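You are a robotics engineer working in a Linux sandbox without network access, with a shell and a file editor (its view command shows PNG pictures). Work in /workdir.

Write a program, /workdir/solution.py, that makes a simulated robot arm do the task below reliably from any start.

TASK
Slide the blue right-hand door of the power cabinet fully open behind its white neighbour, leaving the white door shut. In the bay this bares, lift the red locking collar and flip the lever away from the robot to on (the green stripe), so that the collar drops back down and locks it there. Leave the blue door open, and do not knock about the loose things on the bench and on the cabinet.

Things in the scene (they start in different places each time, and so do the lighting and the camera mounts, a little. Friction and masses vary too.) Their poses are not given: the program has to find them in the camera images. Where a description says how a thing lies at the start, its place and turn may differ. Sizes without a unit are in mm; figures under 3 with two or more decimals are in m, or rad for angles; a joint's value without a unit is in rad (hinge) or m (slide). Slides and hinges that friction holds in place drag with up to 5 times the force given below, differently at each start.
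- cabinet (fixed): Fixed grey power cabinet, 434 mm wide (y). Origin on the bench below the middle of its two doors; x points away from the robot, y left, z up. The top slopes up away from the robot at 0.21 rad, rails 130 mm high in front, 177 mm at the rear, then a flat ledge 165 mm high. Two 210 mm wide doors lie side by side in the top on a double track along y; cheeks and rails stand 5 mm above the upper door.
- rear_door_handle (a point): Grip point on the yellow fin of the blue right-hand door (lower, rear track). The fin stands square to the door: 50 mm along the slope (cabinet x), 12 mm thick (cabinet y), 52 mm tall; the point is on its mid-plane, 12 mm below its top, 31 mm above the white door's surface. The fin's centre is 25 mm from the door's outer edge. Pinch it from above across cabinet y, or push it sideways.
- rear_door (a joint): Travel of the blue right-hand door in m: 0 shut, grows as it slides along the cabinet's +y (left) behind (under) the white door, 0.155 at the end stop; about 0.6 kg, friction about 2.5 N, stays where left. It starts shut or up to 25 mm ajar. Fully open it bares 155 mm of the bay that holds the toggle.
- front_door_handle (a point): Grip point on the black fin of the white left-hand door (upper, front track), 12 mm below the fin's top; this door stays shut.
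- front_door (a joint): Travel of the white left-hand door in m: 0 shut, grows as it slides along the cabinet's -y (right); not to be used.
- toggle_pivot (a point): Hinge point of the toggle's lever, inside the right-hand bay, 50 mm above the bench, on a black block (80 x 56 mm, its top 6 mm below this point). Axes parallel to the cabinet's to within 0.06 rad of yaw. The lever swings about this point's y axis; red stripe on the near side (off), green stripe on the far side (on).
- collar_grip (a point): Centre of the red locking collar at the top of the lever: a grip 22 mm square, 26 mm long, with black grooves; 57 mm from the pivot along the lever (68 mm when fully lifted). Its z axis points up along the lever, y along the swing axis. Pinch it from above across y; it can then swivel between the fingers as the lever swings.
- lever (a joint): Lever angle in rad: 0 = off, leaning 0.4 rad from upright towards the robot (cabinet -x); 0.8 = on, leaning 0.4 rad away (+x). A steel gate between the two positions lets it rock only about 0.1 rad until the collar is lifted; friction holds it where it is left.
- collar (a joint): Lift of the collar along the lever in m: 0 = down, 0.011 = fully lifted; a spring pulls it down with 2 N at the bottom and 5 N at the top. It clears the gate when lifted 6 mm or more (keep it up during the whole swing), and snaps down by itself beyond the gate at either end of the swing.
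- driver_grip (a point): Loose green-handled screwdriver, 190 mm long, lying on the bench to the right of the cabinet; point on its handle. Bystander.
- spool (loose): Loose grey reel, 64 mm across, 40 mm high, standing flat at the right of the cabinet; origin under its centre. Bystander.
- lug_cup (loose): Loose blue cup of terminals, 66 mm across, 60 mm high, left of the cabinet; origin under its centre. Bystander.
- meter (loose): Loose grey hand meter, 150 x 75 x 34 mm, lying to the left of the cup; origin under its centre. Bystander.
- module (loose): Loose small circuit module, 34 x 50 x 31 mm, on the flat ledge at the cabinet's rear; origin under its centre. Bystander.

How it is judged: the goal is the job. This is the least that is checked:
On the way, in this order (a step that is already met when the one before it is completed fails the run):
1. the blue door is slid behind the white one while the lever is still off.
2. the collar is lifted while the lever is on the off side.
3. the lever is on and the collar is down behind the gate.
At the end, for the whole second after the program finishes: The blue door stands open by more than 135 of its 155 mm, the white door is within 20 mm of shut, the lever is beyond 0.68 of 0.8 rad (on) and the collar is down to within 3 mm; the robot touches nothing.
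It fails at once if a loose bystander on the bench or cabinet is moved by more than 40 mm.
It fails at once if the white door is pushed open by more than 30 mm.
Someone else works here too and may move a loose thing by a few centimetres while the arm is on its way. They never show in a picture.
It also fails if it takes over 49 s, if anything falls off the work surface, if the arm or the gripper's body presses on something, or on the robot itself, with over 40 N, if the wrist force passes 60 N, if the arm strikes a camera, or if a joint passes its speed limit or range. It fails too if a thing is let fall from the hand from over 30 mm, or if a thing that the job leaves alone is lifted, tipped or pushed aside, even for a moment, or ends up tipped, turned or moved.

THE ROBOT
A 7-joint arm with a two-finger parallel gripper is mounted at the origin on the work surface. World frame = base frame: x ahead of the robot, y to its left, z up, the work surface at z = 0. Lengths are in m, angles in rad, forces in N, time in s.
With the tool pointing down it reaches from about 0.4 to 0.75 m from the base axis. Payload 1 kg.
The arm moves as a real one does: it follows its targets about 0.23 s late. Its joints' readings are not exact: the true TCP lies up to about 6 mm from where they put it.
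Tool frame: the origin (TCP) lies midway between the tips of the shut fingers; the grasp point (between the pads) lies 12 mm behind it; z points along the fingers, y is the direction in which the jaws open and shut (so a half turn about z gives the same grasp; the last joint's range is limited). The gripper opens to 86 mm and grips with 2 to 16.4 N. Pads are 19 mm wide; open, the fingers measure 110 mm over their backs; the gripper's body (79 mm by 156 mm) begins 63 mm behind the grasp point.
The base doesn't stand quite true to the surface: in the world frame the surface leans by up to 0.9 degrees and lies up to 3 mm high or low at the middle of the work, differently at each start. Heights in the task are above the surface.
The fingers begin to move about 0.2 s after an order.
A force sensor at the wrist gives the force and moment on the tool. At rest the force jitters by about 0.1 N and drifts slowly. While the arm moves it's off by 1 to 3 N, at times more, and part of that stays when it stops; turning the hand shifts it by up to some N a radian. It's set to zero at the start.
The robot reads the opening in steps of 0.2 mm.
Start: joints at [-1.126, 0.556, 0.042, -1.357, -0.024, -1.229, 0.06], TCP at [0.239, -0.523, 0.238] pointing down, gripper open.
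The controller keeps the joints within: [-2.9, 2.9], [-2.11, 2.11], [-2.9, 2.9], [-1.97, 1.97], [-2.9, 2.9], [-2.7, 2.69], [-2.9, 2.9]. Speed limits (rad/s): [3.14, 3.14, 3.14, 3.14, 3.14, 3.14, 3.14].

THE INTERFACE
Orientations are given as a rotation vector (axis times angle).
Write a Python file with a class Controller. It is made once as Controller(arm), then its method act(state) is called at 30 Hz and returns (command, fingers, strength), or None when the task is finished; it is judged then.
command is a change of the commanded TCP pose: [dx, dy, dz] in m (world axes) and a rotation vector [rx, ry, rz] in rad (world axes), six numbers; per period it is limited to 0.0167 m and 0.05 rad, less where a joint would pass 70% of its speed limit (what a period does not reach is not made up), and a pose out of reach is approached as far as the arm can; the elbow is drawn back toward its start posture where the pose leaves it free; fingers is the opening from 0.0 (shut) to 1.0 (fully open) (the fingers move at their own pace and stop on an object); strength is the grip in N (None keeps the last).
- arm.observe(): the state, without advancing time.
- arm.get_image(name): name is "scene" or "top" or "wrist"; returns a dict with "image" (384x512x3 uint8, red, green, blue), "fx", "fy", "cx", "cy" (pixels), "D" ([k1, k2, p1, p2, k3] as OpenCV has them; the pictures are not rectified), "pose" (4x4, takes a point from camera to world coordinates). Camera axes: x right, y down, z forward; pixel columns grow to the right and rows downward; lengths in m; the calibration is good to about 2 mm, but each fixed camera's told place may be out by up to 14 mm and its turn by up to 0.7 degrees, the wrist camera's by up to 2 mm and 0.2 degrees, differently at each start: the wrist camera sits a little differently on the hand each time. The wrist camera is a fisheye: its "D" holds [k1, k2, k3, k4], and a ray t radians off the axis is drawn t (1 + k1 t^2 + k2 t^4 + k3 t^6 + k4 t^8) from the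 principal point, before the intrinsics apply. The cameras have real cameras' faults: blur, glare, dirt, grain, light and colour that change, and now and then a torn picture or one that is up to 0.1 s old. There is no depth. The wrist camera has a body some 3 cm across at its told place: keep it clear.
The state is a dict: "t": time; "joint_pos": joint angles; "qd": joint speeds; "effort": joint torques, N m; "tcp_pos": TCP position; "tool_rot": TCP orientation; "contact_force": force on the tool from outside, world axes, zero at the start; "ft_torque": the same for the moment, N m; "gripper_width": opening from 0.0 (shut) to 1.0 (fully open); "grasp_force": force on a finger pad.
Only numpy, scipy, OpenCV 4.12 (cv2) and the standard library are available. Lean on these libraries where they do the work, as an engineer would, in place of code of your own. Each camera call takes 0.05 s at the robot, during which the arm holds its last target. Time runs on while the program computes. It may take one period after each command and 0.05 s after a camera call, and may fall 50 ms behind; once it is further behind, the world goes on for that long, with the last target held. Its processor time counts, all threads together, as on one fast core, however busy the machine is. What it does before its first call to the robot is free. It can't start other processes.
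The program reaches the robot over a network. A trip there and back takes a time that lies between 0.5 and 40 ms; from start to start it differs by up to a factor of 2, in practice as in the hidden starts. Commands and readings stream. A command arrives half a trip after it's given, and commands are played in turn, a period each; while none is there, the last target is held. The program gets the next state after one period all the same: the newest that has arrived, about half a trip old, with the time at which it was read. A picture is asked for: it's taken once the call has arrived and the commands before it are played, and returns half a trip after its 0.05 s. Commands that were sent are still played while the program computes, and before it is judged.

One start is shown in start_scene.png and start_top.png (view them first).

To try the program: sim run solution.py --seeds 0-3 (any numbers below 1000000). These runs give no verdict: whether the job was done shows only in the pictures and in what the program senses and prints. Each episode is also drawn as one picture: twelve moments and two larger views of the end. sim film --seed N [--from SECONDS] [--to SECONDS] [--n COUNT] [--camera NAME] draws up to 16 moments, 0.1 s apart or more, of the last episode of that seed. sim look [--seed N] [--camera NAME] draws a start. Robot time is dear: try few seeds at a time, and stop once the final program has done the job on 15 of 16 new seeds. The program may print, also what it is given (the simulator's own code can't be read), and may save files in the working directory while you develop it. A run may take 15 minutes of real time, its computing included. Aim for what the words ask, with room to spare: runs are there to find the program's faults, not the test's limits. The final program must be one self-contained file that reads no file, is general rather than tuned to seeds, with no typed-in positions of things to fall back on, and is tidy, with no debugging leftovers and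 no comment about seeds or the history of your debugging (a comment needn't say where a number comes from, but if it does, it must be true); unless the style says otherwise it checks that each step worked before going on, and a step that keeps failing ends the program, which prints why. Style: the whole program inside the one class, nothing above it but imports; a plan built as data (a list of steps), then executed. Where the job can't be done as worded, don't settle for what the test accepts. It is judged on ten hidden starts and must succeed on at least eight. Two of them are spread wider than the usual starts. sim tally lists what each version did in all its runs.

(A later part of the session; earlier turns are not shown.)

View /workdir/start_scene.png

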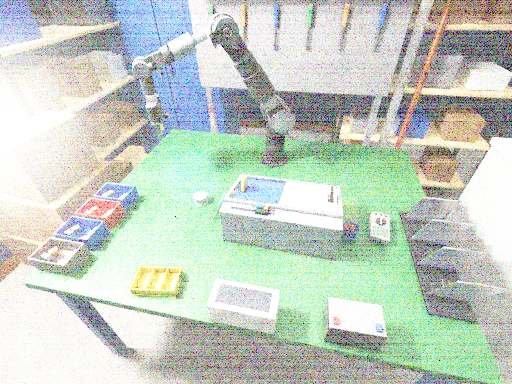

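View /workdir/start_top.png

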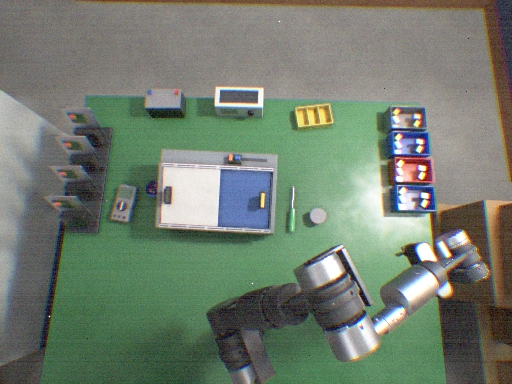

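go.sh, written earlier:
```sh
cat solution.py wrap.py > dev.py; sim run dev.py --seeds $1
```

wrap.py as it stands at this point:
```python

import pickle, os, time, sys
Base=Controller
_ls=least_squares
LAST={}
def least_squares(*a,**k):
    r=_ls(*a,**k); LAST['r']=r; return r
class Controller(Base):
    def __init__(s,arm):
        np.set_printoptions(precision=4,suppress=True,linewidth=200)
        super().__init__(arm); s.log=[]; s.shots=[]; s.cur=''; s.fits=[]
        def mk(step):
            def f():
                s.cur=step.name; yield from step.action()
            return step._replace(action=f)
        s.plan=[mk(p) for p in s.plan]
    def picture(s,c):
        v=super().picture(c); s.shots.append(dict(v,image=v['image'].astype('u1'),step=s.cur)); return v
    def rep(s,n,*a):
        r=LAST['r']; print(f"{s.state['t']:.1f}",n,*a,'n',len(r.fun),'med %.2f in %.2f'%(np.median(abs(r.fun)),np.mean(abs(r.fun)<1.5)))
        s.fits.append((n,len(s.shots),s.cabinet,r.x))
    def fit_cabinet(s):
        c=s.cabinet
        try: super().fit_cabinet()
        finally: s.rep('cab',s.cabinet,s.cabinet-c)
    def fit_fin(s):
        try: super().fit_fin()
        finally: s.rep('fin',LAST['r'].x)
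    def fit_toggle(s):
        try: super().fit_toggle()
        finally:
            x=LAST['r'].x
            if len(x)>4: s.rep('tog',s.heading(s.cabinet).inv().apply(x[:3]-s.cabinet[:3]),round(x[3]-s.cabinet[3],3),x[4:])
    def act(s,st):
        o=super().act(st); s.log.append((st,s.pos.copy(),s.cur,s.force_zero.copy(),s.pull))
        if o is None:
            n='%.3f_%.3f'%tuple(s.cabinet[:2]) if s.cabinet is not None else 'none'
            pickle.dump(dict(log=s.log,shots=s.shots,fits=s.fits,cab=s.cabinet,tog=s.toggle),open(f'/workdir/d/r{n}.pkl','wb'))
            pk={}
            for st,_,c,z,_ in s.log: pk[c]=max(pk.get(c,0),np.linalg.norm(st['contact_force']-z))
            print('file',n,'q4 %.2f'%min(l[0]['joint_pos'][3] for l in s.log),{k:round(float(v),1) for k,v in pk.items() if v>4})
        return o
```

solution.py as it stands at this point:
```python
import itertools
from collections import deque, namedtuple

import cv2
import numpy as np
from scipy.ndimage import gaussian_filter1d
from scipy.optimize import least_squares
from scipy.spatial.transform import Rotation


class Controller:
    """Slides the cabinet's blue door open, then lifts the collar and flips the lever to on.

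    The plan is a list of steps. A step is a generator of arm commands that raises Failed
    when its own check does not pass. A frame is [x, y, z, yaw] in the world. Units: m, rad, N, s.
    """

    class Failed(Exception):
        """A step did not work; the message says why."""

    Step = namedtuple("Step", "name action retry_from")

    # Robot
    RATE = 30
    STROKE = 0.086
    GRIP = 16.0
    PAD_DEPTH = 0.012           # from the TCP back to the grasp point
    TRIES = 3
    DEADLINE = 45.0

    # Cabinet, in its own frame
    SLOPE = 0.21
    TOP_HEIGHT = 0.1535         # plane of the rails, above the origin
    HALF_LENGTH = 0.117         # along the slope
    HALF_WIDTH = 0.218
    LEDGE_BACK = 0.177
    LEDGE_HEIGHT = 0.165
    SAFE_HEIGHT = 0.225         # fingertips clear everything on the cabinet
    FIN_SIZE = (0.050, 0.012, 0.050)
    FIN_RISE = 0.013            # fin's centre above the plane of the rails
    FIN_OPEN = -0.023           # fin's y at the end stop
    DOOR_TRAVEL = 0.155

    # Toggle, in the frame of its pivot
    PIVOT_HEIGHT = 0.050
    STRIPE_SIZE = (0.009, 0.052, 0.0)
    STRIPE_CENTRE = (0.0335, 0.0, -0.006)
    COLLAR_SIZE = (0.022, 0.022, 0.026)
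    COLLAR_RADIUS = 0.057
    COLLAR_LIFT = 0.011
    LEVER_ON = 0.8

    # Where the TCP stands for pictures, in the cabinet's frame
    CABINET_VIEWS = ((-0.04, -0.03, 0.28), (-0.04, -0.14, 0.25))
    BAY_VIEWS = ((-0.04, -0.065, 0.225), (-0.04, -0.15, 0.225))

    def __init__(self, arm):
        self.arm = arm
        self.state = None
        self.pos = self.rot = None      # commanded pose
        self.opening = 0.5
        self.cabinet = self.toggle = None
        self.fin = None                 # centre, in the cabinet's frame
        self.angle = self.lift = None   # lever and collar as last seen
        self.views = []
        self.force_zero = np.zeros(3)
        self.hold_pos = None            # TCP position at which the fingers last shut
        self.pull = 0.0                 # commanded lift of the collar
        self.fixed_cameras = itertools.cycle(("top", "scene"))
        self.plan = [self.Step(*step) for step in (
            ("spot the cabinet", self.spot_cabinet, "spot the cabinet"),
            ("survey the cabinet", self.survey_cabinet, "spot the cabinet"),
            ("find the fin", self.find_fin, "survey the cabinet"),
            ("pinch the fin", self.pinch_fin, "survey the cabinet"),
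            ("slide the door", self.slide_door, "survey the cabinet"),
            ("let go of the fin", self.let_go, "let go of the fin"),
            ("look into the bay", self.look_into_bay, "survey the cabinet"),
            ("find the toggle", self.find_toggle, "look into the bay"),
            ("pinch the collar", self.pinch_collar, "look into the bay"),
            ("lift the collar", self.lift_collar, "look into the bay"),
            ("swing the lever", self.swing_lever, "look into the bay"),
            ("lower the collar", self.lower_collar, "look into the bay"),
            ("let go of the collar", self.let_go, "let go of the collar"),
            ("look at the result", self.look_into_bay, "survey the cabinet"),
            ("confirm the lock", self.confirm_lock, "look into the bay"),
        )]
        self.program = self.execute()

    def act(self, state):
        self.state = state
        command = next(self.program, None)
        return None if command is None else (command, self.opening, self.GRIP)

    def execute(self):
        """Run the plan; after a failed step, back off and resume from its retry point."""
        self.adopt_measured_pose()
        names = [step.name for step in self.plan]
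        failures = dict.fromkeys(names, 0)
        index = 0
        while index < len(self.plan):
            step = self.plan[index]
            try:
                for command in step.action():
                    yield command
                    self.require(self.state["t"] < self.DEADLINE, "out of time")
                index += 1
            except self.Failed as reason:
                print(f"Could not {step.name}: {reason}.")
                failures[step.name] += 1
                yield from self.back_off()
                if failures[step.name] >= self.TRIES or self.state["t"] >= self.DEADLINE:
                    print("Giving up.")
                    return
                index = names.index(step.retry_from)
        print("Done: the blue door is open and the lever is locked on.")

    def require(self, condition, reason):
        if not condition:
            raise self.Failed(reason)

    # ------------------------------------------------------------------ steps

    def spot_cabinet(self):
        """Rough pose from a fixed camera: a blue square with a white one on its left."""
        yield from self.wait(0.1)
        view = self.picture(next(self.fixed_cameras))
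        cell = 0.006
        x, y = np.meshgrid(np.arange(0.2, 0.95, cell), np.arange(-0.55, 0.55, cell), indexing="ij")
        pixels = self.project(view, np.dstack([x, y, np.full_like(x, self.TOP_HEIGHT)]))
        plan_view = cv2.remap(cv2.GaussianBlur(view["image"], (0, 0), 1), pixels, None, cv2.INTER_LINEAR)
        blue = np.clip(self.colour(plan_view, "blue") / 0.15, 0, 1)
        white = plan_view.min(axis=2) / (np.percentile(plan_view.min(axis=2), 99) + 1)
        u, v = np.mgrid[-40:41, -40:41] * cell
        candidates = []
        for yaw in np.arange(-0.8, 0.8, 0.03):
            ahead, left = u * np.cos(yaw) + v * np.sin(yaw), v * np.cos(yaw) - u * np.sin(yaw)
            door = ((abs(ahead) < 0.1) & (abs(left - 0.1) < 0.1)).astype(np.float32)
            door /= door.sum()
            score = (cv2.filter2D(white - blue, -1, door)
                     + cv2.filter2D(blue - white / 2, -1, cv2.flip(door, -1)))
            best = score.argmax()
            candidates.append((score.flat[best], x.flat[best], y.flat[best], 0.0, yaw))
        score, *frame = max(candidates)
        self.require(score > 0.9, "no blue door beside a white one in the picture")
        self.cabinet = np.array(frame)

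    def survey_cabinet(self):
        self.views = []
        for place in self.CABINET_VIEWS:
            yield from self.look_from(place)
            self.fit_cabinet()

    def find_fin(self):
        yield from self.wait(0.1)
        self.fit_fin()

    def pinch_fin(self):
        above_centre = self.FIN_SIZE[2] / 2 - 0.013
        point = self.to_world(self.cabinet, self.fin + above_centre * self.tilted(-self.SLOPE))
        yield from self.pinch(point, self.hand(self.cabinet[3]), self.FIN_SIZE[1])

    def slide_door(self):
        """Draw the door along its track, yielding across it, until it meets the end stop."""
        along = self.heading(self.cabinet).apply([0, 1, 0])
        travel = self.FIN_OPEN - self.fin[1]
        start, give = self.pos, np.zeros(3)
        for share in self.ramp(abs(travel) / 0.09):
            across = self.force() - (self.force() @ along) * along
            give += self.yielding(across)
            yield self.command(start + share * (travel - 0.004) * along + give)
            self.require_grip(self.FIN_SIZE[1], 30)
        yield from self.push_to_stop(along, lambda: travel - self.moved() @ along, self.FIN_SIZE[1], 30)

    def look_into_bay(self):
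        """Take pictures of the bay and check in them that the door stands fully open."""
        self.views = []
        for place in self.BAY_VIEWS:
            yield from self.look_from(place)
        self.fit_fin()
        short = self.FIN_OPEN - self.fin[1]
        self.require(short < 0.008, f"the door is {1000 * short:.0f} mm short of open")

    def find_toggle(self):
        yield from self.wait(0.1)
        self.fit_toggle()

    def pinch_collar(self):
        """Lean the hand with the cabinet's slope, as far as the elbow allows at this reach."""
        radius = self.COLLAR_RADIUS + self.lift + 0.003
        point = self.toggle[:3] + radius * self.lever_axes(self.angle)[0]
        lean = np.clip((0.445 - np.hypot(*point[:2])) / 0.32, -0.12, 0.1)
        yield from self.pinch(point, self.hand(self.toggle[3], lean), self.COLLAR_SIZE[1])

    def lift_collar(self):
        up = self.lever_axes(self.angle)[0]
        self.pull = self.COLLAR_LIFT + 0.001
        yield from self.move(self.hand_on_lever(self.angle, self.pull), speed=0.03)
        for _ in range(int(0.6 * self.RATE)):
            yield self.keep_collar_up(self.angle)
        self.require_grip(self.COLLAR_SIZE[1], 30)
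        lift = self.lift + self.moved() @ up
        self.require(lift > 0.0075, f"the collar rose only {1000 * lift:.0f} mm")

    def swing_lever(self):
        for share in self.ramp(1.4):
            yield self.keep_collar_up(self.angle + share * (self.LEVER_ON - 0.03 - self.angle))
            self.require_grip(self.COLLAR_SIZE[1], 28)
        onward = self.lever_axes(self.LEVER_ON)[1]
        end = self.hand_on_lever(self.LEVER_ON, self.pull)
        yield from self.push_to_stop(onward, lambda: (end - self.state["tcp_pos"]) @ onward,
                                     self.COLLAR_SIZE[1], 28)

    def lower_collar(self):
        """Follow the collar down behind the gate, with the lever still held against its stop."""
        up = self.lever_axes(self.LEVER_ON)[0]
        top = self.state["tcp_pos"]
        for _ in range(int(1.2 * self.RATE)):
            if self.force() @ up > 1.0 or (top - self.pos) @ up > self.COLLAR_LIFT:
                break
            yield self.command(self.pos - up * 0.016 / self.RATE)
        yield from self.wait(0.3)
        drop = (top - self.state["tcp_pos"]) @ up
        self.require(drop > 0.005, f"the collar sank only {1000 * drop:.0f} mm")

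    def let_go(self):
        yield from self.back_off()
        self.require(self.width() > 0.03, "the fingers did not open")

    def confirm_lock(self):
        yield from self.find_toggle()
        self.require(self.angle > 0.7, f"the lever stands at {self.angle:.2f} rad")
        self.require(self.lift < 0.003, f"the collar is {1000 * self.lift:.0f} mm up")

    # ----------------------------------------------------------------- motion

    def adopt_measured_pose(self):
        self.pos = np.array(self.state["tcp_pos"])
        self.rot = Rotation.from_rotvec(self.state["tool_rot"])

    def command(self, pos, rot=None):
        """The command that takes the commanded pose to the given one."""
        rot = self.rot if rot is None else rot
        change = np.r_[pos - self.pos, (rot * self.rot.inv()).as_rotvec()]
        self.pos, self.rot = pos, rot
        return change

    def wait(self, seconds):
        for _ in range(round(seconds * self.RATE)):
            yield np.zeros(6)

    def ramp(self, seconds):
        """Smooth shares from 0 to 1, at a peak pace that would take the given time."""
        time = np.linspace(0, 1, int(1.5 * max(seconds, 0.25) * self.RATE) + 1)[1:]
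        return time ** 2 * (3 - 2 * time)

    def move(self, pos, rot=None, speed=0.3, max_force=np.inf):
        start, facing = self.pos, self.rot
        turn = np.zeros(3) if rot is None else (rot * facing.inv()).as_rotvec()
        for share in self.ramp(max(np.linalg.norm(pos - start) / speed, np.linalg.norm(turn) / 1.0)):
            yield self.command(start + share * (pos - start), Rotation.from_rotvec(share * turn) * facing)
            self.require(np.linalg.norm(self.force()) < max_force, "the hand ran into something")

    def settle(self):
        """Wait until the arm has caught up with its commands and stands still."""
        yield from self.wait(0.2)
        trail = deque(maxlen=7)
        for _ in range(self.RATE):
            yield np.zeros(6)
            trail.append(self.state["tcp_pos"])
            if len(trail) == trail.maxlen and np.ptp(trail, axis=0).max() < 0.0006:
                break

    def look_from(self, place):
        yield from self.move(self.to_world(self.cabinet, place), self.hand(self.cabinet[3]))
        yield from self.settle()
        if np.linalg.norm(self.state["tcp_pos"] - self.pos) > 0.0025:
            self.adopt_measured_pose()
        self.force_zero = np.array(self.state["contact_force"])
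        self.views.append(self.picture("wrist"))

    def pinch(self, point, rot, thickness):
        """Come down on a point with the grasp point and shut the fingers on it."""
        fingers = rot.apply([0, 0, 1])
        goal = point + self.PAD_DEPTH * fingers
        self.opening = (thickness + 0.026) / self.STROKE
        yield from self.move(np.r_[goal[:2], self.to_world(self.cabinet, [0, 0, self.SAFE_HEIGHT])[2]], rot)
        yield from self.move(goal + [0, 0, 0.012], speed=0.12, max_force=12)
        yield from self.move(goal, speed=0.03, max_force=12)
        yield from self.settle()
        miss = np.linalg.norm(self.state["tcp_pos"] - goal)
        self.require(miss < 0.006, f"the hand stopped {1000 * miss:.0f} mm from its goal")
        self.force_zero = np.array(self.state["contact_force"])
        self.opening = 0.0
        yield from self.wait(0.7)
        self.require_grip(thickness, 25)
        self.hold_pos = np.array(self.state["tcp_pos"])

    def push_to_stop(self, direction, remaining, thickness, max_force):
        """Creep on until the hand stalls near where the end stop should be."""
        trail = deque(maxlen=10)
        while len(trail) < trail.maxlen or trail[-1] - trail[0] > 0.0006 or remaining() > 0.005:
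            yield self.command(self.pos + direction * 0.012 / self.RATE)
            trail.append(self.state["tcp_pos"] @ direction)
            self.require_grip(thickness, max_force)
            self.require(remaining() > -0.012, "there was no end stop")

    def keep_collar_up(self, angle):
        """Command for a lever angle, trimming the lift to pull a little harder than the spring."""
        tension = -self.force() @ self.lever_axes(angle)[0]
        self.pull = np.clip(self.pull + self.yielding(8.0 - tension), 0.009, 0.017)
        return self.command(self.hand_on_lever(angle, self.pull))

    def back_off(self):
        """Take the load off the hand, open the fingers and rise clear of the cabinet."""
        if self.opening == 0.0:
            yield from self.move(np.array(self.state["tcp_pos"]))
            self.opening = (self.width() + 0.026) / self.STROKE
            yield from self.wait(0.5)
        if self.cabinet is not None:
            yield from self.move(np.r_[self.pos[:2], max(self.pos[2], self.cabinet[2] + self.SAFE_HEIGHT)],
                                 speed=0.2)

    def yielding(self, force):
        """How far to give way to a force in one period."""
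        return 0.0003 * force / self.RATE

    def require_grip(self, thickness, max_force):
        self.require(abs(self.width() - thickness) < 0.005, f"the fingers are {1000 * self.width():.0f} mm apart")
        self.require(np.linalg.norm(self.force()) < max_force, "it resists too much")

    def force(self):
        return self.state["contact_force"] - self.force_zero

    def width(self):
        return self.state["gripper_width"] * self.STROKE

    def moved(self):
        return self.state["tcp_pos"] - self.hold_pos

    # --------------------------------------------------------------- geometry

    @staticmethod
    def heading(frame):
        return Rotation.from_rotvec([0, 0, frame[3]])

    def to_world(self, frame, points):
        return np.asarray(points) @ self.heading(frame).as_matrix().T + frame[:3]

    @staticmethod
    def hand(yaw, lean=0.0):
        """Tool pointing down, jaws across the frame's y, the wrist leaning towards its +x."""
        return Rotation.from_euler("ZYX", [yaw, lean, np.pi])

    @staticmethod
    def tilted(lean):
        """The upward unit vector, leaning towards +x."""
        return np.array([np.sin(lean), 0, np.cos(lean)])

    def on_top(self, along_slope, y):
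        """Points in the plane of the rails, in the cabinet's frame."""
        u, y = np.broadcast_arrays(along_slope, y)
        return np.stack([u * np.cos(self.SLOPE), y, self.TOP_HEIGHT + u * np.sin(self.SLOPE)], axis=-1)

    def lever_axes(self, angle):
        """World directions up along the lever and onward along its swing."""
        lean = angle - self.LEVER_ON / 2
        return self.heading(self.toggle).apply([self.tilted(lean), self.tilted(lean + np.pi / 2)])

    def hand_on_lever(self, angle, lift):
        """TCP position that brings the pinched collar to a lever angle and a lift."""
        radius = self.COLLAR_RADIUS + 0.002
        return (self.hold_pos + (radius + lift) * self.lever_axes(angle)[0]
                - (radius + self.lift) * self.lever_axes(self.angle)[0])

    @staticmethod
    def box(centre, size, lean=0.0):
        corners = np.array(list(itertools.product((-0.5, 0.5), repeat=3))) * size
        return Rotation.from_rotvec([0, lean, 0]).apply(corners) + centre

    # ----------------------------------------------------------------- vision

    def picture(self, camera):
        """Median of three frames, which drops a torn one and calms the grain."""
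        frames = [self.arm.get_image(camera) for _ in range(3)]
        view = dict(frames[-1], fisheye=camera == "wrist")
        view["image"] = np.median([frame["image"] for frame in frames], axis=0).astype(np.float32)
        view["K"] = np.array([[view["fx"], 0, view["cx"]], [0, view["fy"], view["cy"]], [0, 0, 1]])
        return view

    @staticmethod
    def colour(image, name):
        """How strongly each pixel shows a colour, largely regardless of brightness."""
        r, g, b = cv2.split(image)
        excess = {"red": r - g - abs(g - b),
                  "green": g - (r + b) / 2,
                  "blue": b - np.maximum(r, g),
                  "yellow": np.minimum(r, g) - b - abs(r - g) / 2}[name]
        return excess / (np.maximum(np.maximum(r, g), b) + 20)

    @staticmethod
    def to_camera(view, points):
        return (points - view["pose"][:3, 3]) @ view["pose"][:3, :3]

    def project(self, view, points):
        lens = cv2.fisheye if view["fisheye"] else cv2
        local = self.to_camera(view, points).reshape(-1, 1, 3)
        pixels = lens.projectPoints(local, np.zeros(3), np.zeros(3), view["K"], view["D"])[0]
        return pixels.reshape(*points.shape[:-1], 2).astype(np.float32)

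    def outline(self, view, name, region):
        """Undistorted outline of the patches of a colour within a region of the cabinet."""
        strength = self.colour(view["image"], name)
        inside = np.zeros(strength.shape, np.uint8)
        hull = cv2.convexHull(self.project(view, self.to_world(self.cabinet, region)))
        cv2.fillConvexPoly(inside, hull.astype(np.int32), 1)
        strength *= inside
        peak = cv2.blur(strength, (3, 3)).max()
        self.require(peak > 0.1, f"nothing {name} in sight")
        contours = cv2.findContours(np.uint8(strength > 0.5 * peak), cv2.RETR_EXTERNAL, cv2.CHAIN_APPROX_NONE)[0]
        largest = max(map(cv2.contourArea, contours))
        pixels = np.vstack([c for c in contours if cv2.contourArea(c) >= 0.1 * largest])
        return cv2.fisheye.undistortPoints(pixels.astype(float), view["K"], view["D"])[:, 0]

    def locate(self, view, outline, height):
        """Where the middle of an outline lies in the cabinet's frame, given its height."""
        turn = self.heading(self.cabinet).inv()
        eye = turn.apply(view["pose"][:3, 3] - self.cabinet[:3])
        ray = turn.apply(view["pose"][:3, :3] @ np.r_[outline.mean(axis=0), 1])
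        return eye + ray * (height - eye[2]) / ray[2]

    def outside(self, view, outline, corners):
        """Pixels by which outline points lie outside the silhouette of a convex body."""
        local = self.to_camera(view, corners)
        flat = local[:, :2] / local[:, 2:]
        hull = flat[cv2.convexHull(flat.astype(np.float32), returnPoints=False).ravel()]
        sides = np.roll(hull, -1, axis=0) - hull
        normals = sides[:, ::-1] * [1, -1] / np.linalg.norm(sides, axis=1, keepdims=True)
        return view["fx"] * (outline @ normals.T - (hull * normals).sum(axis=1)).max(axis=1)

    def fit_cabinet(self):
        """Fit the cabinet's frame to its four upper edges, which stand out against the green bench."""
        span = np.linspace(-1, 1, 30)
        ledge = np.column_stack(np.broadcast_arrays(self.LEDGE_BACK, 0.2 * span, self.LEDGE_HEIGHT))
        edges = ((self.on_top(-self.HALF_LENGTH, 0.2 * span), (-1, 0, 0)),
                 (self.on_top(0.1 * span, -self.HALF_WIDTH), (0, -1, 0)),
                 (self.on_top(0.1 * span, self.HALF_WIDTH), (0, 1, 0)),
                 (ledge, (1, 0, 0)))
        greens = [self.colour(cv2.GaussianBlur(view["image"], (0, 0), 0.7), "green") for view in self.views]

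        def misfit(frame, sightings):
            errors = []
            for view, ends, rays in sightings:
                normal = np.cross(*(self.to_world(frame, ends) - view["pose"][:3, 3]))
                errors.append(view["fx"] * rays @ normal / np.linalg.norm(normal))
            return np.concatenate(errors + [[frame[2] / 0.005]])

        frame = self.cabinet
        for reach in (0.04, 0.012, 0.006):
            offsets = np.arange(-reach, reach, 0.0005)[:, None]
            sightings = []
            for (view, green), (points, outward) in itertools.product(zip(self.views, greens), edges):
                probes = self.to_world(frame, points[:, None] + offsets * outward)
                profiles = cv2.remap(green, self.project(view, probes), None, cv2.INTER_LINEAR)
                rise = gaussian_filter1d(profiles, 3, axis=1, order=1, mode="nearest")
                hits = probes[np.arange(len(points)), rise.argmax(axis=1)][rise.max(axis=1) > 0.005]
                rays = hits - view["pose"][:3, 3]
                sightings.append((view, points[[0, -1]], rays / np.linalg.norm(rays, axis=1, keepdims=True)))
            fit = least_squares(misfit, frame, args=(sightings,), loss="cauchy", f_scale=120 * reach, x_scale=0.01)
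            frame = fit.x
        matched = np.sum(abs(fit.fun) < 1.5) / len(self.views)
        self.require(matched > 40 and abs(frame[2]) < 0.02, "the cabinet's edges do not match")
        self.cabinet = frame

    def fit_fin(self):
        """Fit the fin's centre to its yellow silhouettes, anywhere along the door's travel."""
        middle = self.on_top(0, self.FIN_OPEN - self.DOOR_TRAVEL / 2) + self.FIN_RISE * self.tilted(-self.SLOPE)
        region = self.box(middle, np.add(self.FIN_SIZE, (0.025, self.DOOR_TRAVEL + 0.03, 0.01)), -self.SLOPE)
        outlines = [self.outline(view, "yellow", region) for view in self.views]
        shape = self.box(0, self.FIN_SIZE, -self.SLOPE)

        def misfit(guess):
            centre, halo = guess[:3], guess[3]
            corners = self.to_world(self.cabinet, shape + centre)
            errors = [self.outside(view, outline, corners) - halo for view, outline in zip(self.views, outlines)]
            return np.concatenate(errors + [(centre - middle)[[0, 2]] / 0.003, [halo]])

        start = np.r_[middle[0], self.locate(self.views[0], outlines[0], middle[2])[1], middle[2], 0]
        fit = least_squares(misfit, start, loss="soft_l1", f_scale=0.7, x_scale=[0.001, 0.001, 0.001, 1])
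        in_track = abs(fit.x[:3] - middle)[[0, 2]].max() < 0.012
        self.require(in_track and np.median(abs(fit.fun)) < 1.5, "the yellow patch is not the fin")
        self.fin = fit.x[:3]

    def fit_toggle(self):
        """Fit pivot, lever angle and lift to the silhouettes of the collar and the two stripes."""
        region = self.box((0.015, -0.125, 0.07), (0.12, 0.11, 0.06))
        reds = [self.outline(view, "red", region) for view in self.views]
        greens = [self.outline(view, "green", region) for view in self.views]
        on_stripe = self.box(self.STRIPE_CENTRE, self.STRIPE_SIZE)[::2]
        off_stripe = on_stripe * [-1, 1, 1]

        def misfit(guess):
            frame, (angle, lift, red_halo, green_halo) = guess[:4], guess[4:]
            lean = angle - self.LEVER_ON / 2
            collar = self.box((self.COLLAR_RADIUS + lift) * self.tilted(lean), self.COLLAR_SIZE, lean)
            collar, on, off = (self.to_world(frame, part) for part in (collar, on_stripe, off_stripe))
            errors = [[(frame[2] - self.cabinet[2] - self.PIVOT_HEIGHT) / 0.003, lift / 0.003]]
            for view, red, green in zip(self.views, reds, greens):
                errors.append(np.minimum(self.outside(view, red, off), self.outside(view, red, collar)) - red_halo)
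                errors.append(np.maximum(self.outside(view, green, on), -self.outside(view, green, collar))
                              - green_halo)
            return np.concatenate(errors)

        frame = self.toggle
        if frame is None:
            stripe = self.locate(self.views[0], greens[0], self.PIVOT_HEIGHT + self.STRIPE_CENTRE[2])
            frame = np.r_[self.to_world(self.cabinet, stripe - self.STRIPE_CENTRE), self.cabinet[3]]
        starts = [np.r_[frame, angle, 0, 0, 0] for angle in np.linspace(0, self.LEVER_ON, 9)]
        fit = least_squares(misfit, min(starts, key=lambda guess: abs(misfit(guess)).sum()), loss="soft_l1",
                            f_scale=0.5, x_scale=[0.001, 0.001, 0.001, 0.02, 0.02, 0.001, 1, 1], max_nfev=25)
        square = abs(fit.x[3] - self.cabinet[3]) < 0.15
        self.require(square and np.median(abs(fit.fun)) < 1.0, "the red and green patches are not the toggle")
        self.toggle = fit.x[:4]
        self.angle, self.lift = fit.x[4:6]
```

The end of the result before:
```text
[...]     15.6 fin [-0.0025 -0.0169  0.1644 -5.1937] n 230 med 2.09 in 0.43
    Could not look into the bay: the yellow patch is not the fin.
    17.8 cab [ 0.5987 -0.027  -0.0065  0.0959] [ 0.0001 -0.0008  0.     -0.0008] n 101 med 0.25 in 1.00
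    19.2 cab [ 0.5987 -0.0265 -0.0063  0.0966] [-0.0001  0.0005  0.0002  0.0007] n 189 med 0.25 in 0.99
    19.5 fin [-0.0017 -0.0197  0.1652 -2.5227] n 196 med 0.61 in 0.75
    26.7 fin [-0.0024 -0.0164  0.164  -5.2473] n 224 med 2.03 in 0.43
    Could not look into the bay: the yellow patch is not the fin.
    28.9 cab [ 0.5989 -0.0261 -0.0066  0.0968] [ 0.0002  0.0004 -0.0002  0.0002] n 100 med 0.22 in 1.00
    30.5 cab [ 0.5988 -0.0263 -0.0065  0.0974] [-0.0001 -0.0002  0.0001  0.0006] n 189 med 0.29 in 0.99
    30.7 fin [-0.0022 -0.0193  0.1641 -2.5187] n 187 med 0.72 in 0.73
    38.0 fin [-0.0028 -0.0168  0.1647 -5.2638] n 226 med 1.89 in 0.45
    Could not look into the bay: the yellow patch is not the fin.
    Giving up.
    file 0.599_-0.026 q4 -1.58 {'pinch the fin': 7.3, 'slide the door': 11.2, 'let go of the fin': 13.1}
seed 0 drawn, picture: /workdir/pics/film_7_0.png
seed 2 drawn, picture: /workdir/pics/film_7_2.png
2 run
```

```bash
cd /workdir; cat > off.py <<'E'
import pickle,cv2,numpy as np,sys,glob
from solution import Controller
np.set_printoptions(precision=4,suppress=True,linewidth=200)
def load(n):
    d=pickle.load(open(n if n.startswith('d/') else f'd/r{n}.pkl','rb')); c=Controller(None); c.cabinet=d['cab']
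    for v in d['shots']: v['image']=v['image'].astype('f4')
    return d,c
E
cat > t9.py <<'E'
from off import *
rows=[]
for n in ('0.510_0.014','0.599_-0.026'):
    d,c=load(n); r=[]
    for v in d['shots'][1:7]:
        y=-.165 if len(r)<2 else -.022
        p=c.project(v,c.to_world(c.cabinet,np.array([[0,y,.165]])))[0].astype(int)
        im=v['image'][p[1]-40:p[1]+40,p[0]-40:p[0]+40]; s=c.colour(im,'yellow')
        print(s.max(),im[40,40],s[40,40])
        r.append(np.vstack([im[...,::-1],np.dstack([np.clip(s*400+60,0,255)]*3)]))
    rows.append(np.hstack(r))
cv2.imwrite('m.png',cv2.resize(np.vstack(rows).astype('u1'),None,fx=3.5,fy=3.5,interpolation=0))
E
python3 t9.py
```

View /workdir/m.png

```text
0.47272727 [233. 220. 122.] 0.3616601
0.47636363 [240. 224. 111.] 0.40384614
0.4561753 [139. 126. 104.] 0.097484276
0.36415094 [175. 153. 106.] 0.18461539
0.43636364 [255. 255. 166.] 0.32363635
0.36714977 [168. 142.  98.] 0.16489361
0.3882979 [168. 144.  63.] 0.36702126
0.39300412 [233. 206. 120.] 0.28656125
0.38043478 [87. 82. 75.] 0.042056076
0.37944663 [131. 115.  89.] 0.119205296
0.29787233 [211. 188. 120.] 0.24458875
0.35887095 [126. 113.  89.] 0.11986301
```

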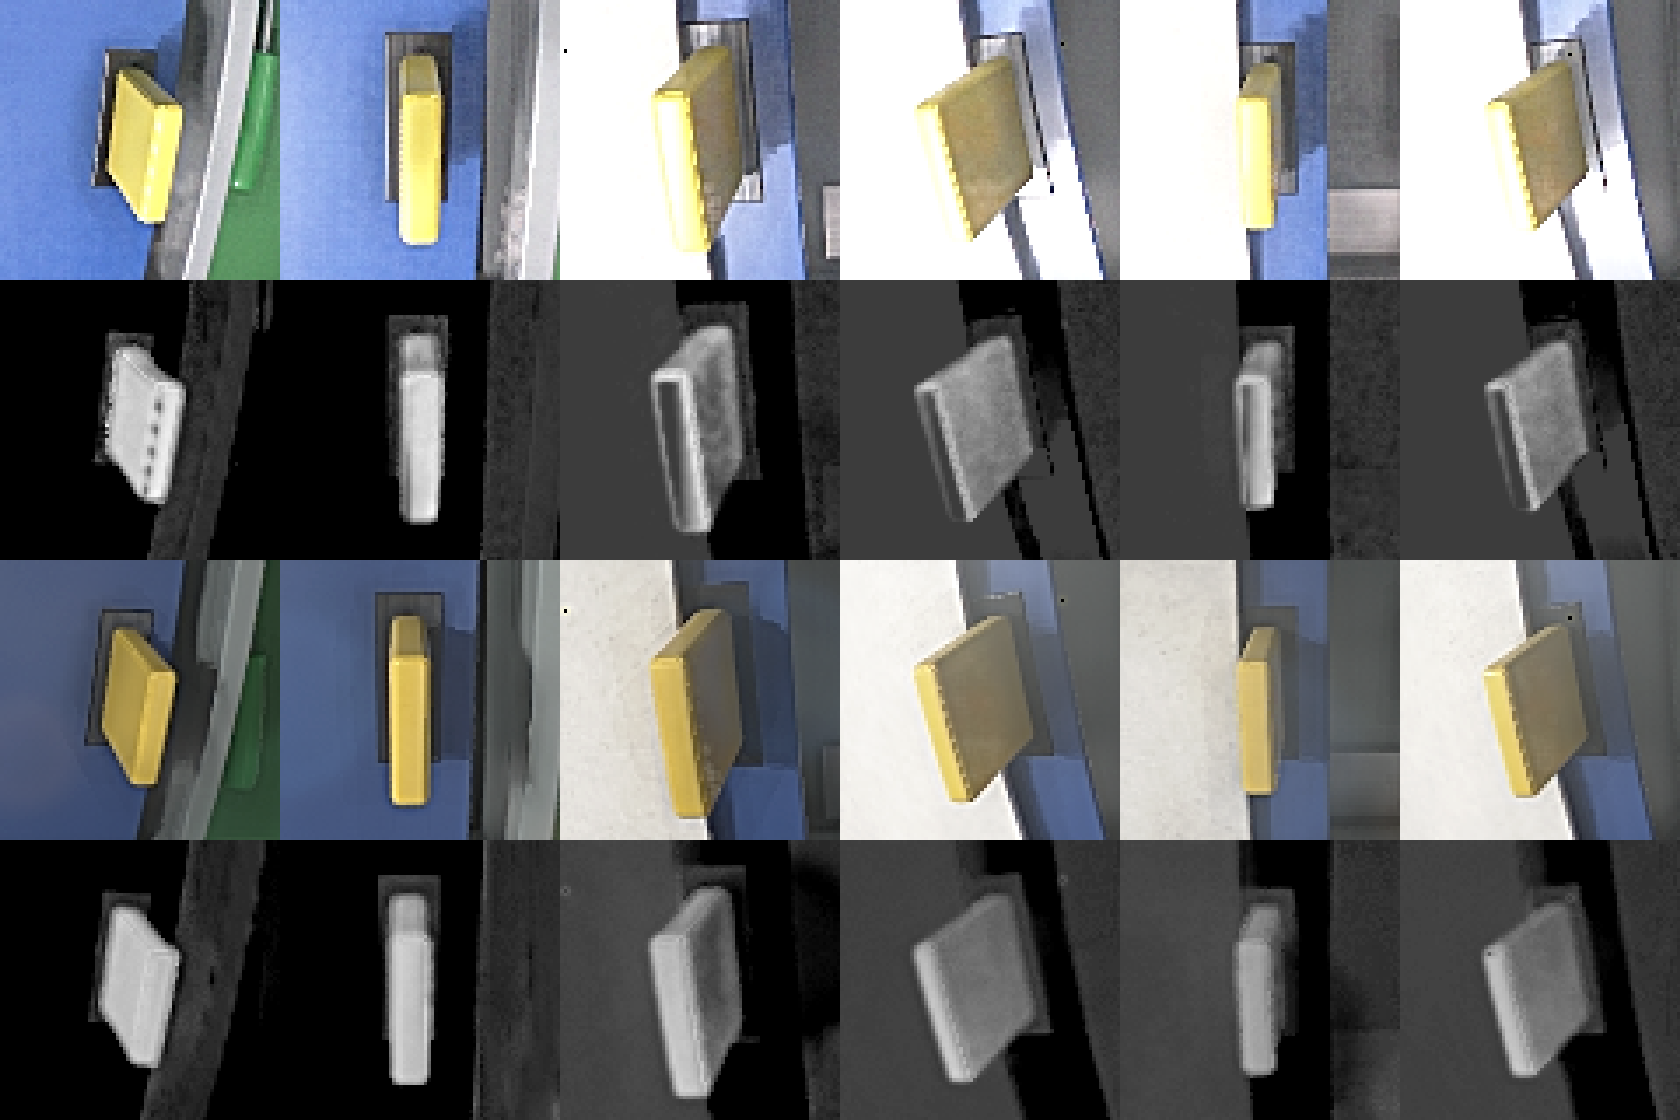

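```bash
cd /workdir; python3 - <<'E'
s=open('solution.py').read()
a=s.index('    def fit_fin'); b=s.index('    def fit_toggle')
s=s[:a]+'''    def fit_fin(self):
        """Find the place along the door's track at which the fin's body covers the most yellow."""
        places = self.FIN_OPEN + np.arange(-self.DOOR_TRAVEL - 0.015, 0.015, 0.001)
        centres = self.on_top(0, places) + self.FIN_RISE * self.tilted(-self.SLOPE)
        body = self.box(0, self.FIN_SIZE, -self.SLOPE, counts=(8, 3, 8))
        points = self.to_world(self.cabinet, centres[:, None] + body)
        cover = np.mean([cv2.remap(np.clip((self.colour(view["image"], "yellow") - 0.04) / 0.12, 0, 1),
                                   self.project(view, points), None, cv2.INTER_LINEAR).mean(axis=1)
                         for view in self.views], axis=0)
        self.require(cover.max() > 0.3, "no yellow fin on the door's track")
        self.fin = centres[gaussian_filter1d(cover, 2).argmax()]

'''+s[b:]
s=s.replace('''    def box(centre, size, lean=0.0):
        corners = np.array(list(itertools.product((-0.5, 0.5), repeat=3))) * size
        return Rotation.from_rotvec([0, lean, 0]).apply(corners) + centre''','''    def box(centre, size, lean=0.0, counts=(2, 2, 2)):
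        """A grid of points filling a box that leans towards +x; by default its corners."""
        grid = np.array(list(np.ndindex(counts))) / np.subtract(counts, 1) - 0.5
        return Rotation.from_rotvec([0, lean, 0]).apply(grid * size) + centre''')
open('solution.py','w').write(s)
w=open('wrap.py').read()
w=w.replace("finally: s.rep('fin',LAST['r'].x)","finally: print(f\"{s.state['t']:.1f} fin\",s.fin,'cover %.2f'%LAST['g'].max())")
w=w.replace("class Controller(Base)","_g=gaussian_filter1d\ndef gaussian_filter1d(*a,**k):\n    LAST['g']=a[0]; return _g(*a,**k)\nclass Controller(Base)")
open('wrap.py','w').write(w)
E
cat solution.py wrap.py > dev.py; sed -i 's/from solution import/from dev import/; s/c=Controller(None);/c=Controller(None); c.state={"t":0};/' off.py
cat > t9.py <<'E'
from off import *
import time
for n in ('0.510_0.014','0.599_-0.026'):
    d,c=load(n); S=d['shots'][1:]
    for i in range(0,len(S)-1,2):
        c.views=S[i:i+2]; t=time.time(); c.fit_fin()
        if S[i]['step'].startswith('look'):
            c.toggle=None; c.fit_toggle(); print(time.time()-t)
E
python3 t9.py
```

```text
0.0 fin [-0.0027 -0.164   0.1662] cover 0.88
0.0 fin [-0.0027 -0.02    0.1662] cover 0.70
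0.0 tog [ 0.0155 -0.12    0.0494] 0.036 [ 0.0035 -0.     -0.9757 -0.2883] n 319 med 0.41 in 0.97
0.05068469047546387
0.0 fin [-0.0027 -0.02    0.1662] cover 0.71
0.0 fin [-0.0027 -0.02    0.1662] cover 0.72
0.0 fin [-0.0027 -0.02    0.1662] cover 0.70
0.0 tog [ 0.0155 -0.12    0.0499] 0.031 [ 0.0022 -0.0003 -0.985  -0.2441] n 320 med 0.41 in 0.98
0.053911685943603516
0.0 fin [-0.0027 -0.02    0.1662] cover 0.71
0.0 fin [-0.0027 -0.02    0.1662] cover 0.70
0.0 fin [-0.0027 -0.161   0.1662] cover 0.90
0.0 fin [-0.0027 -0.016   0.1662] cover 0.68
0.0 tog [ 0.0087 -0.1235  0.0509] -0.059 [ 0.0183  0.0026 -1.822  -0.7676] n 281 med 0.38 in 0.96
0.07582521438598633
0.0 fin [-0.0027 -0.018   0.1662] cover 0.72
0.0 fin [-0.0027 -0.016   0.1662] cover 0.68
0.0 tog [ 0.0086 -0.1233  0.0496] -0.053 [ 0.0237  0.0035 -1.8413 -0.7401] n 283 med 0.36 in 0.99
0.05161595344543457
0.0 fin [-0.0027 -0.018   0.1662] cover 0.71
0.0 fin [-0.0027 -0.016   0.1662] cover 0.69
0.0 tog [ 0.0087 -0.1232  0.0506] -0.056 [ 0.0257  0.0031 -1.8467 -0.712 ] n 286 med 0.39 in 0.98
0.0838322639465332
```

```bash
cd /workdir; python3 - <<'E'
s=open('solution.py').read()
s=s.replace('"red": r - g - abs(g - b),','"red": r - (g + b) / 2 - 2 * np.maximum(g - b, 0),')
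s=s.replace('strength > 0.5 * peak','strength > 0.35 * peak')
s=s.replace('(self.colour(view["image"], "yellow") - 0.04) / 0.12','(self.colour(view["image"], "yellow") - 0.04) / 0.08')
s=s.replace('FIN_OPEN = -0.023','FIN_OPEN = -0.022')
s=s.replace('''        travel = self.FIN_OPEN - self.fin[1]
''','''        travel = self.FIN_OPEN - (self.hold_pos - self.cabinet[:3]) @ along
''')
s=s.replace('''lift / 0.003]]''','''lift / 0.003, red_halo, green_halo]]''')
open('solution.py','w').write(s)
E
cat solution.py wrap.py > dev.py; python3 t9.py | grep -v '^0.0[0-9]'
cat > ov.py <<'E'
from off import *
rows=[]
for n in sys.argv[1:]:
    d,c=load(n); r=[]
    S=[v for v in d['shots'] if v['step'].startswith('look')]
    S=S[:2]+S[-2:]
    for i in (0,2):
        c.views=S[i:i+2]
        try: c.fit_toggle()
        except Exception as e: print(e); 
        for v in c.views:
            p=c.project(v,c.to_world(c.toggle,np.array([[0,0,.02]])))[0].astype(int)-45
            im=v['image'][p[1]:p[1]+90,p[0]:p[0]+80]; k=3
            A=cv2.resize(im[...,::-1].astype('u1'),None,fx=k,fy=k,interpolation=0)
            B=cv2.resize(np.clip(np.dstack([im[...,0]*0,c.colour(im,'green'),c.colour(im,'red')])*400,0,255).astype('u1'),None,fx=k,fy=k,interpolation=0)
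            l=c.angle-.4; on=c.box(c.STRIPE_CENTRE,c.STRIPE_SIZE)
            for part in (c.box((.057+c.lift)*c.tilted(l),c.COLLAR_SIZE,l),on,on*[-1,1,1]):
                h=cv2.convexHull(((c.project(v,c.to_world(c.toggle,part))-p+.5)*k-.5).round().astype('i4'))
                cv2.polylines(B,[h],True,(255,255,255))
            r+=[A,B]
    rows.append(np.hstack(r))
cv2.imwrite('m.png',np.vstack(rows))
E
python3 ov.py 0.510_0.014 0.599_-0.026
```

View /workdir/m.png

```text
0.0 fin [-0.0027 -0.164   0.1662] cover 0.90
0.0 fin [-0.0027 -0.02    0.1662] cover 0.75
0.0 tog [ 0.0155 -0.1198  0.0492] 0.03 [-0.0006  0.0004 -0.5733 -0.0634] n 321 med 0.37 in 1.00
0.0 fin [-0.0027 -0.02    0.1662] cover 0.76
0.0 fin [-0.0027 -0.02    0.1662] cover 0.77
0.0 fin [-0.0027 -0.02    0.1662] cover 0.75
0.0 tog [ 0.0154 -0.1198  0.0496] 0.032 [ 0.0056  0.0001 -0.6424 -0.1255] n 322 med 0.38 in 0.98
0.0 fin [-0.0027 -0.02    0.1662] cover 0.78
0.0 fin [-0.0027 -0.02    0.1662] cover 0.77
0.0 fin [-0.0027 -0.161   0.1662] cover 0.92
0.0 fin [-0.0027 -0.017   0.1662] cover 0.78
0.0 tog [ 0.0086 -0.1233  0.0496] -0.058 [ 0.0249  0.0026 -1.3014 -0.3855] n 323 med 0.42 in 0.98
0.0 fin [-0.0027 -0.019   0.1662] cover 0.81
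0.0 fin [-0.0027 -0.017   0.1662] cover 0.77
0.0 tog [ 0.0086 -0.1234  0.0493] -0.06 [ 0.0256  0.0029 -1.2896 -0.3813] n 322 med 0.42 in 0.98
0.0 fin [-0.0027 -0.018   0.1662] cover 0.80
0.0 fin [-0.0027 -0.017   0.1662] cover 0.78
0.0 tog [ 0.0086 -0.1234  0.0498] -0.058 [ 0.0291  0.0029 -1.3288 -0.3585] n 322 med 0.43 in 0.99
0.0 tog [ 0.0155 -0.1198  0.0492] 0.03 [-0.0006  0.0004 -0.5733 -0.0634] n 321 med 0.37 in 1.00
0.0 tog [ 0.0154 -0.1198  0.0496] 0.032 [ 0.0056  0.0001 -0.6424 -0.1255] n 322 med 0.38 in 0.98
0.0 tog [ 0.0086 -0.1233  0.0496] -0.058 [ 0.0249  0.0026 -1.3014 -0.3855] n 323 med 0.42 in 0.98
0.0 tog [ 0.0086 -0.1234  0.0498] -0.058 [ 0.0291  0.0029 -1.3288 -0.3585] n 322 med 0.43 in 0.99
```

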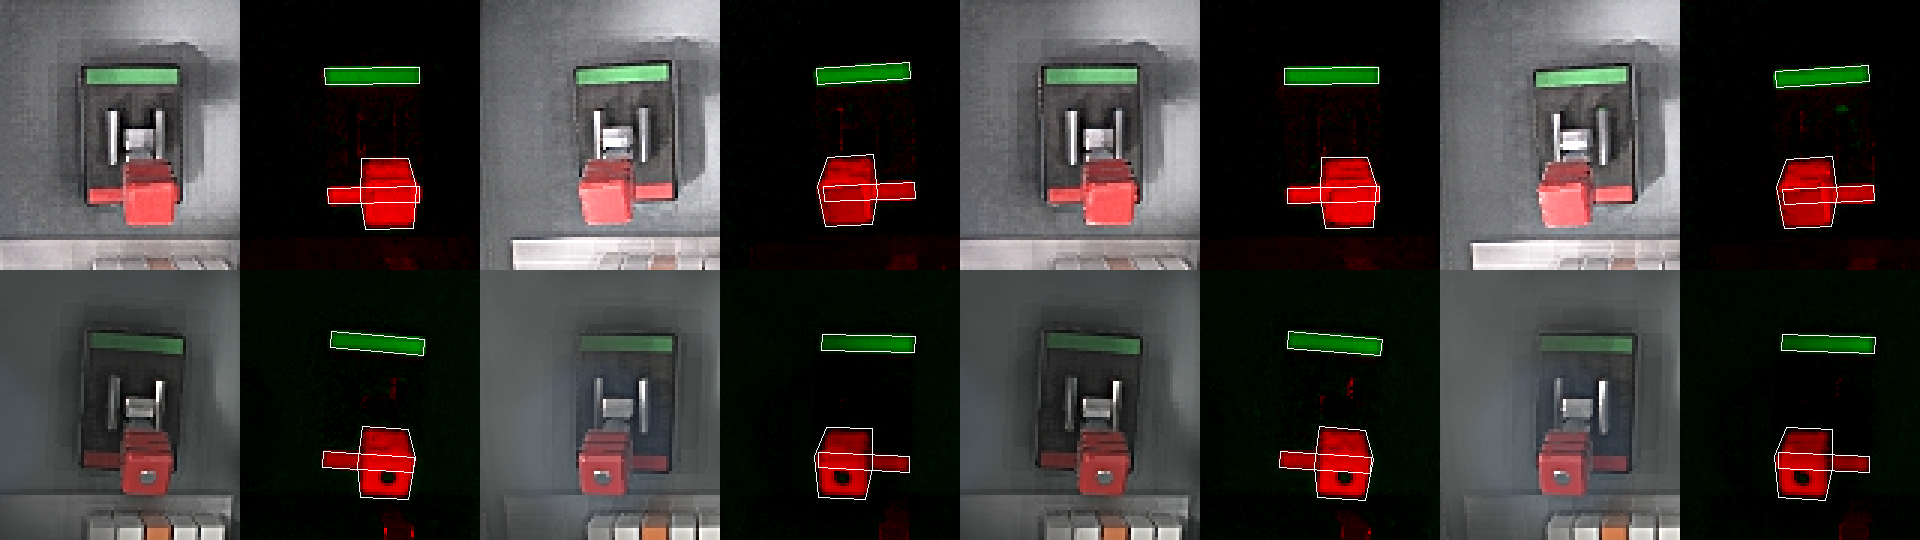

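```bash
cd /workdir; python3 - <<'E'
s=open('solution.py').read()
s=s.replace('''        yield from self.wait(0.1)
        self.fit_toggle()
''','''        yield from self.wait(0.1)
        self.angle, lift = self.fit_toggle()
        on_gate = abs(self.angle - self.LEVER_ON / 2) < 0.28
        self.lift = max(lift, 0.0) if on_gate else 0.0
''')
s=s.replace('''        yield from self.find_toggle()
        self.require(self.angle > 0.7, f"the lever stands at {self.angle:.2f} rad")
        self.require(self.lift < 0.003, f"the collar is {1000 * self.lift:.0f} mm up")''','''        yield from self.wait(0.1)
        angle, lift = self.fit_toggle()
        self.require(angle > 0.7, f"the lever stands at {angle:.2f} rad")
        self.require(lift < 0.0055, f"the collar is {1000 * lift:.0f} mm up")''')
s=s.replace("        self.angle, self.lift = fit.x[4:6]","        return fit.x[4:6]")
open('solution.py','w').write(s)
E
sed -i 's/try: super().fit_toggle()/try: return super().fit_toggle()/' wrap.py; sed -i 's/try: c.fit_toggle()/try: c.angle,c.lift=c.fit_toggle()/' ov.py
sh go.sh 0,2
cat > tr.py <<'E'
from off import *
d,c=load(sys.argv[1]); k=int(sys.argv[2]) if len(sys.argv)>2 else 3
T=d['tog']; C=c.heading(T).inv(); L=[l for l in d['log'] if any(w in l[2] for w in('collar','lever'))]
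from scipy.spatial.transform import Rotation as R
for st,p,cur,z,pull in L[::k]:
    f=R.from_rotvec(st['tool_rot']).apply([0,0,1])
    g=C.apply(st['tcp_pos']-.012*f-T[:3]); gc=C.apply(p-.012*f-T[:3]); F=C.apply(st['contact_force']-z)
    if g[2]>.09: continue
    a=np.arctan2(g[0],g[2]); up=np.array([np.sin(a),0,np.cos(a)]); on=np.array([np.cos(a),0,-np.sin(a)])
    print(f"{st['t']:.2f} {cur[:9]:9} ang {a+.4:.3f}/{np.arctan2(gc[0],gc[2])+.4:.3f} r {1e3*np.hypot(g[0],g[2]):.1f}/{1e3*np.hypot(gc[0],gc[2]):.1f} y {1e3*g[1]:.1f} Fr {F@up:.1f} Ft {F@on:.1f} Fy {F[1]:.1f} w {st['gripper_width']*86:.1f} pull {pull*1e3:.1f}")
E
python3 tr.py 0.510_0.014 || ls d
```

```text
seed 0: ran (44.61 s, 0.12 s of it while the program computed)
  peaks (forces smoothed over 0.04 s; joint_speed as a share of its limit): {'wrist_N': 26.21, 'joint_speed': 0.34}
  printed:
    3.8 cab [ 0.511   0.0149 -0.0011 -0.3421] [-0.013   0.0129 -0.0011  0.0079] n 100 med 0.26 in 1.00
    5.7 cab [ 0.5105  0.0146 -0.0009 -0.342 ] [-0.0005 -0.0003  0.0002  0.0001] n 199 med 0.32 in 0.99
    6.0 fin [-0.0027 -0.165   0.1662] cover 0.91
    16.2 fin [-0.0027 -0.021   0.1662] cover 0.75
    16.5 tog [ 0.0153 -0.1202  0.0493] 0.028 [-0.0011  0.0003 -0.5592 -0.0715] n 322 med 0.34 in 1.00
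    Could not lower the collar: the collar sank only 5 mm.
    29.8 fin [-0.0027 -0.021   0.1662] cover 0.77
    30.1 tog [ 0.0153 -0.1199  0.0499] 0.021 [ 0.7931  0.0002 -0.3839 -0.1865] n 348 med 0.31 in 0.98
    43.0 fin [-0.0027 -0.021   0.1662] cover 0.79
    43.3 tog [ 0.0153 -0.1201  0.0499] 0.021 [ 0.7821 -0.     -0.3077 -0.1114] n 350 med 0.31 in 0.99
    Done: the blue door is open and the lever is locked on.
    file 0.510_0.015 q4 -1.91 {'survey the cabinet': 4.2, 'slide the door': 9.3, 'let go of the fin': 11.4, 'pinch the collar': 5.3, 'lift the collar': 11.7, 'swing the lever': 25.8, 'lower the collar': 26.0, 'let go of the collar': 5.1}
seed 2: ran (30.82 s, 0.18 s of it while the program computed)
  peaks (forces smoothed over 0.04 s; joint_speed as a share of its limit): {'wrist_N': 23.0, 'joint_speed': 0.36}
  printed:
    4.0 cab [ 0.5986 -0.0258 -0.0064  0.0951] [-0.0274  0.0082 -0.0064 -0.0049] n 98 med 0.24 in 1.00
    5.8 cab [ 0.5987 -0.0262 -0.0065  0.0967] [ 0.0001 -0.0004 -0.0001  0.0016] n 189 med 0.27 in 1.00
    6.1 fin [-0.0027 -0.161   0.1662] cover 0.92
    15.5 fin [-0.0027 -0.017   0.1662] cover 0.78
    15.8 tog [ 0.0088 -0.1233  0.0494] -0.055 [ 0.0237  0.0026 -1.2664 -0.3376] n 321 med 0.43 in 0.98
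    29.2 fin [-0.0027 -0.017   0.1662] cover 0.78
    29.5 tog [ 0.009  -0.1229  0.0493] -0.058 [ 0.793   0.003  -0.9188 -0.3425] n 326 med 0.45 in 0.95
    Done: the blue door is open and the lever is locked on.
    file 0.599_-0.026 q4 -1.58 {'slide the door': 9.9, 'let go of the fin': 12.0, 'lift the collar': 10.1, 'swing the lever': 21.3, 'lower the collar': 22.2, 'let go of the collar': 23.0}
seed 0 drawn, picture: /workdir/pics/film_9_0.png
seed 2 drawn, picture: /workdir/pics/film_9_2.png
2 run
ex0.pkl
ex1.pkl
ex2.pkl
ex3.pkl
probe.pkl
r0.510_0.014.pkl
r0.510_0.015.pkl
r0.599_-0.026.pkl
Traceback (most recent call last):
  File "/workdir/tr.py", line 3, in <module>
    T=d['tog']; C=c.heading(T).inv(); L=[l for l in d['log'] if any(w in l[2] for w in('collar','lever'))]
                  ~~~~~~~~~^^^
  File "/workdir/dev.py", line 347, in heading
    return Rotation.from_rotvec([0, 0, frame[3]])
                                       ~~~~~^^^
TypeError: 'NoneType' object is not subscriptable
```

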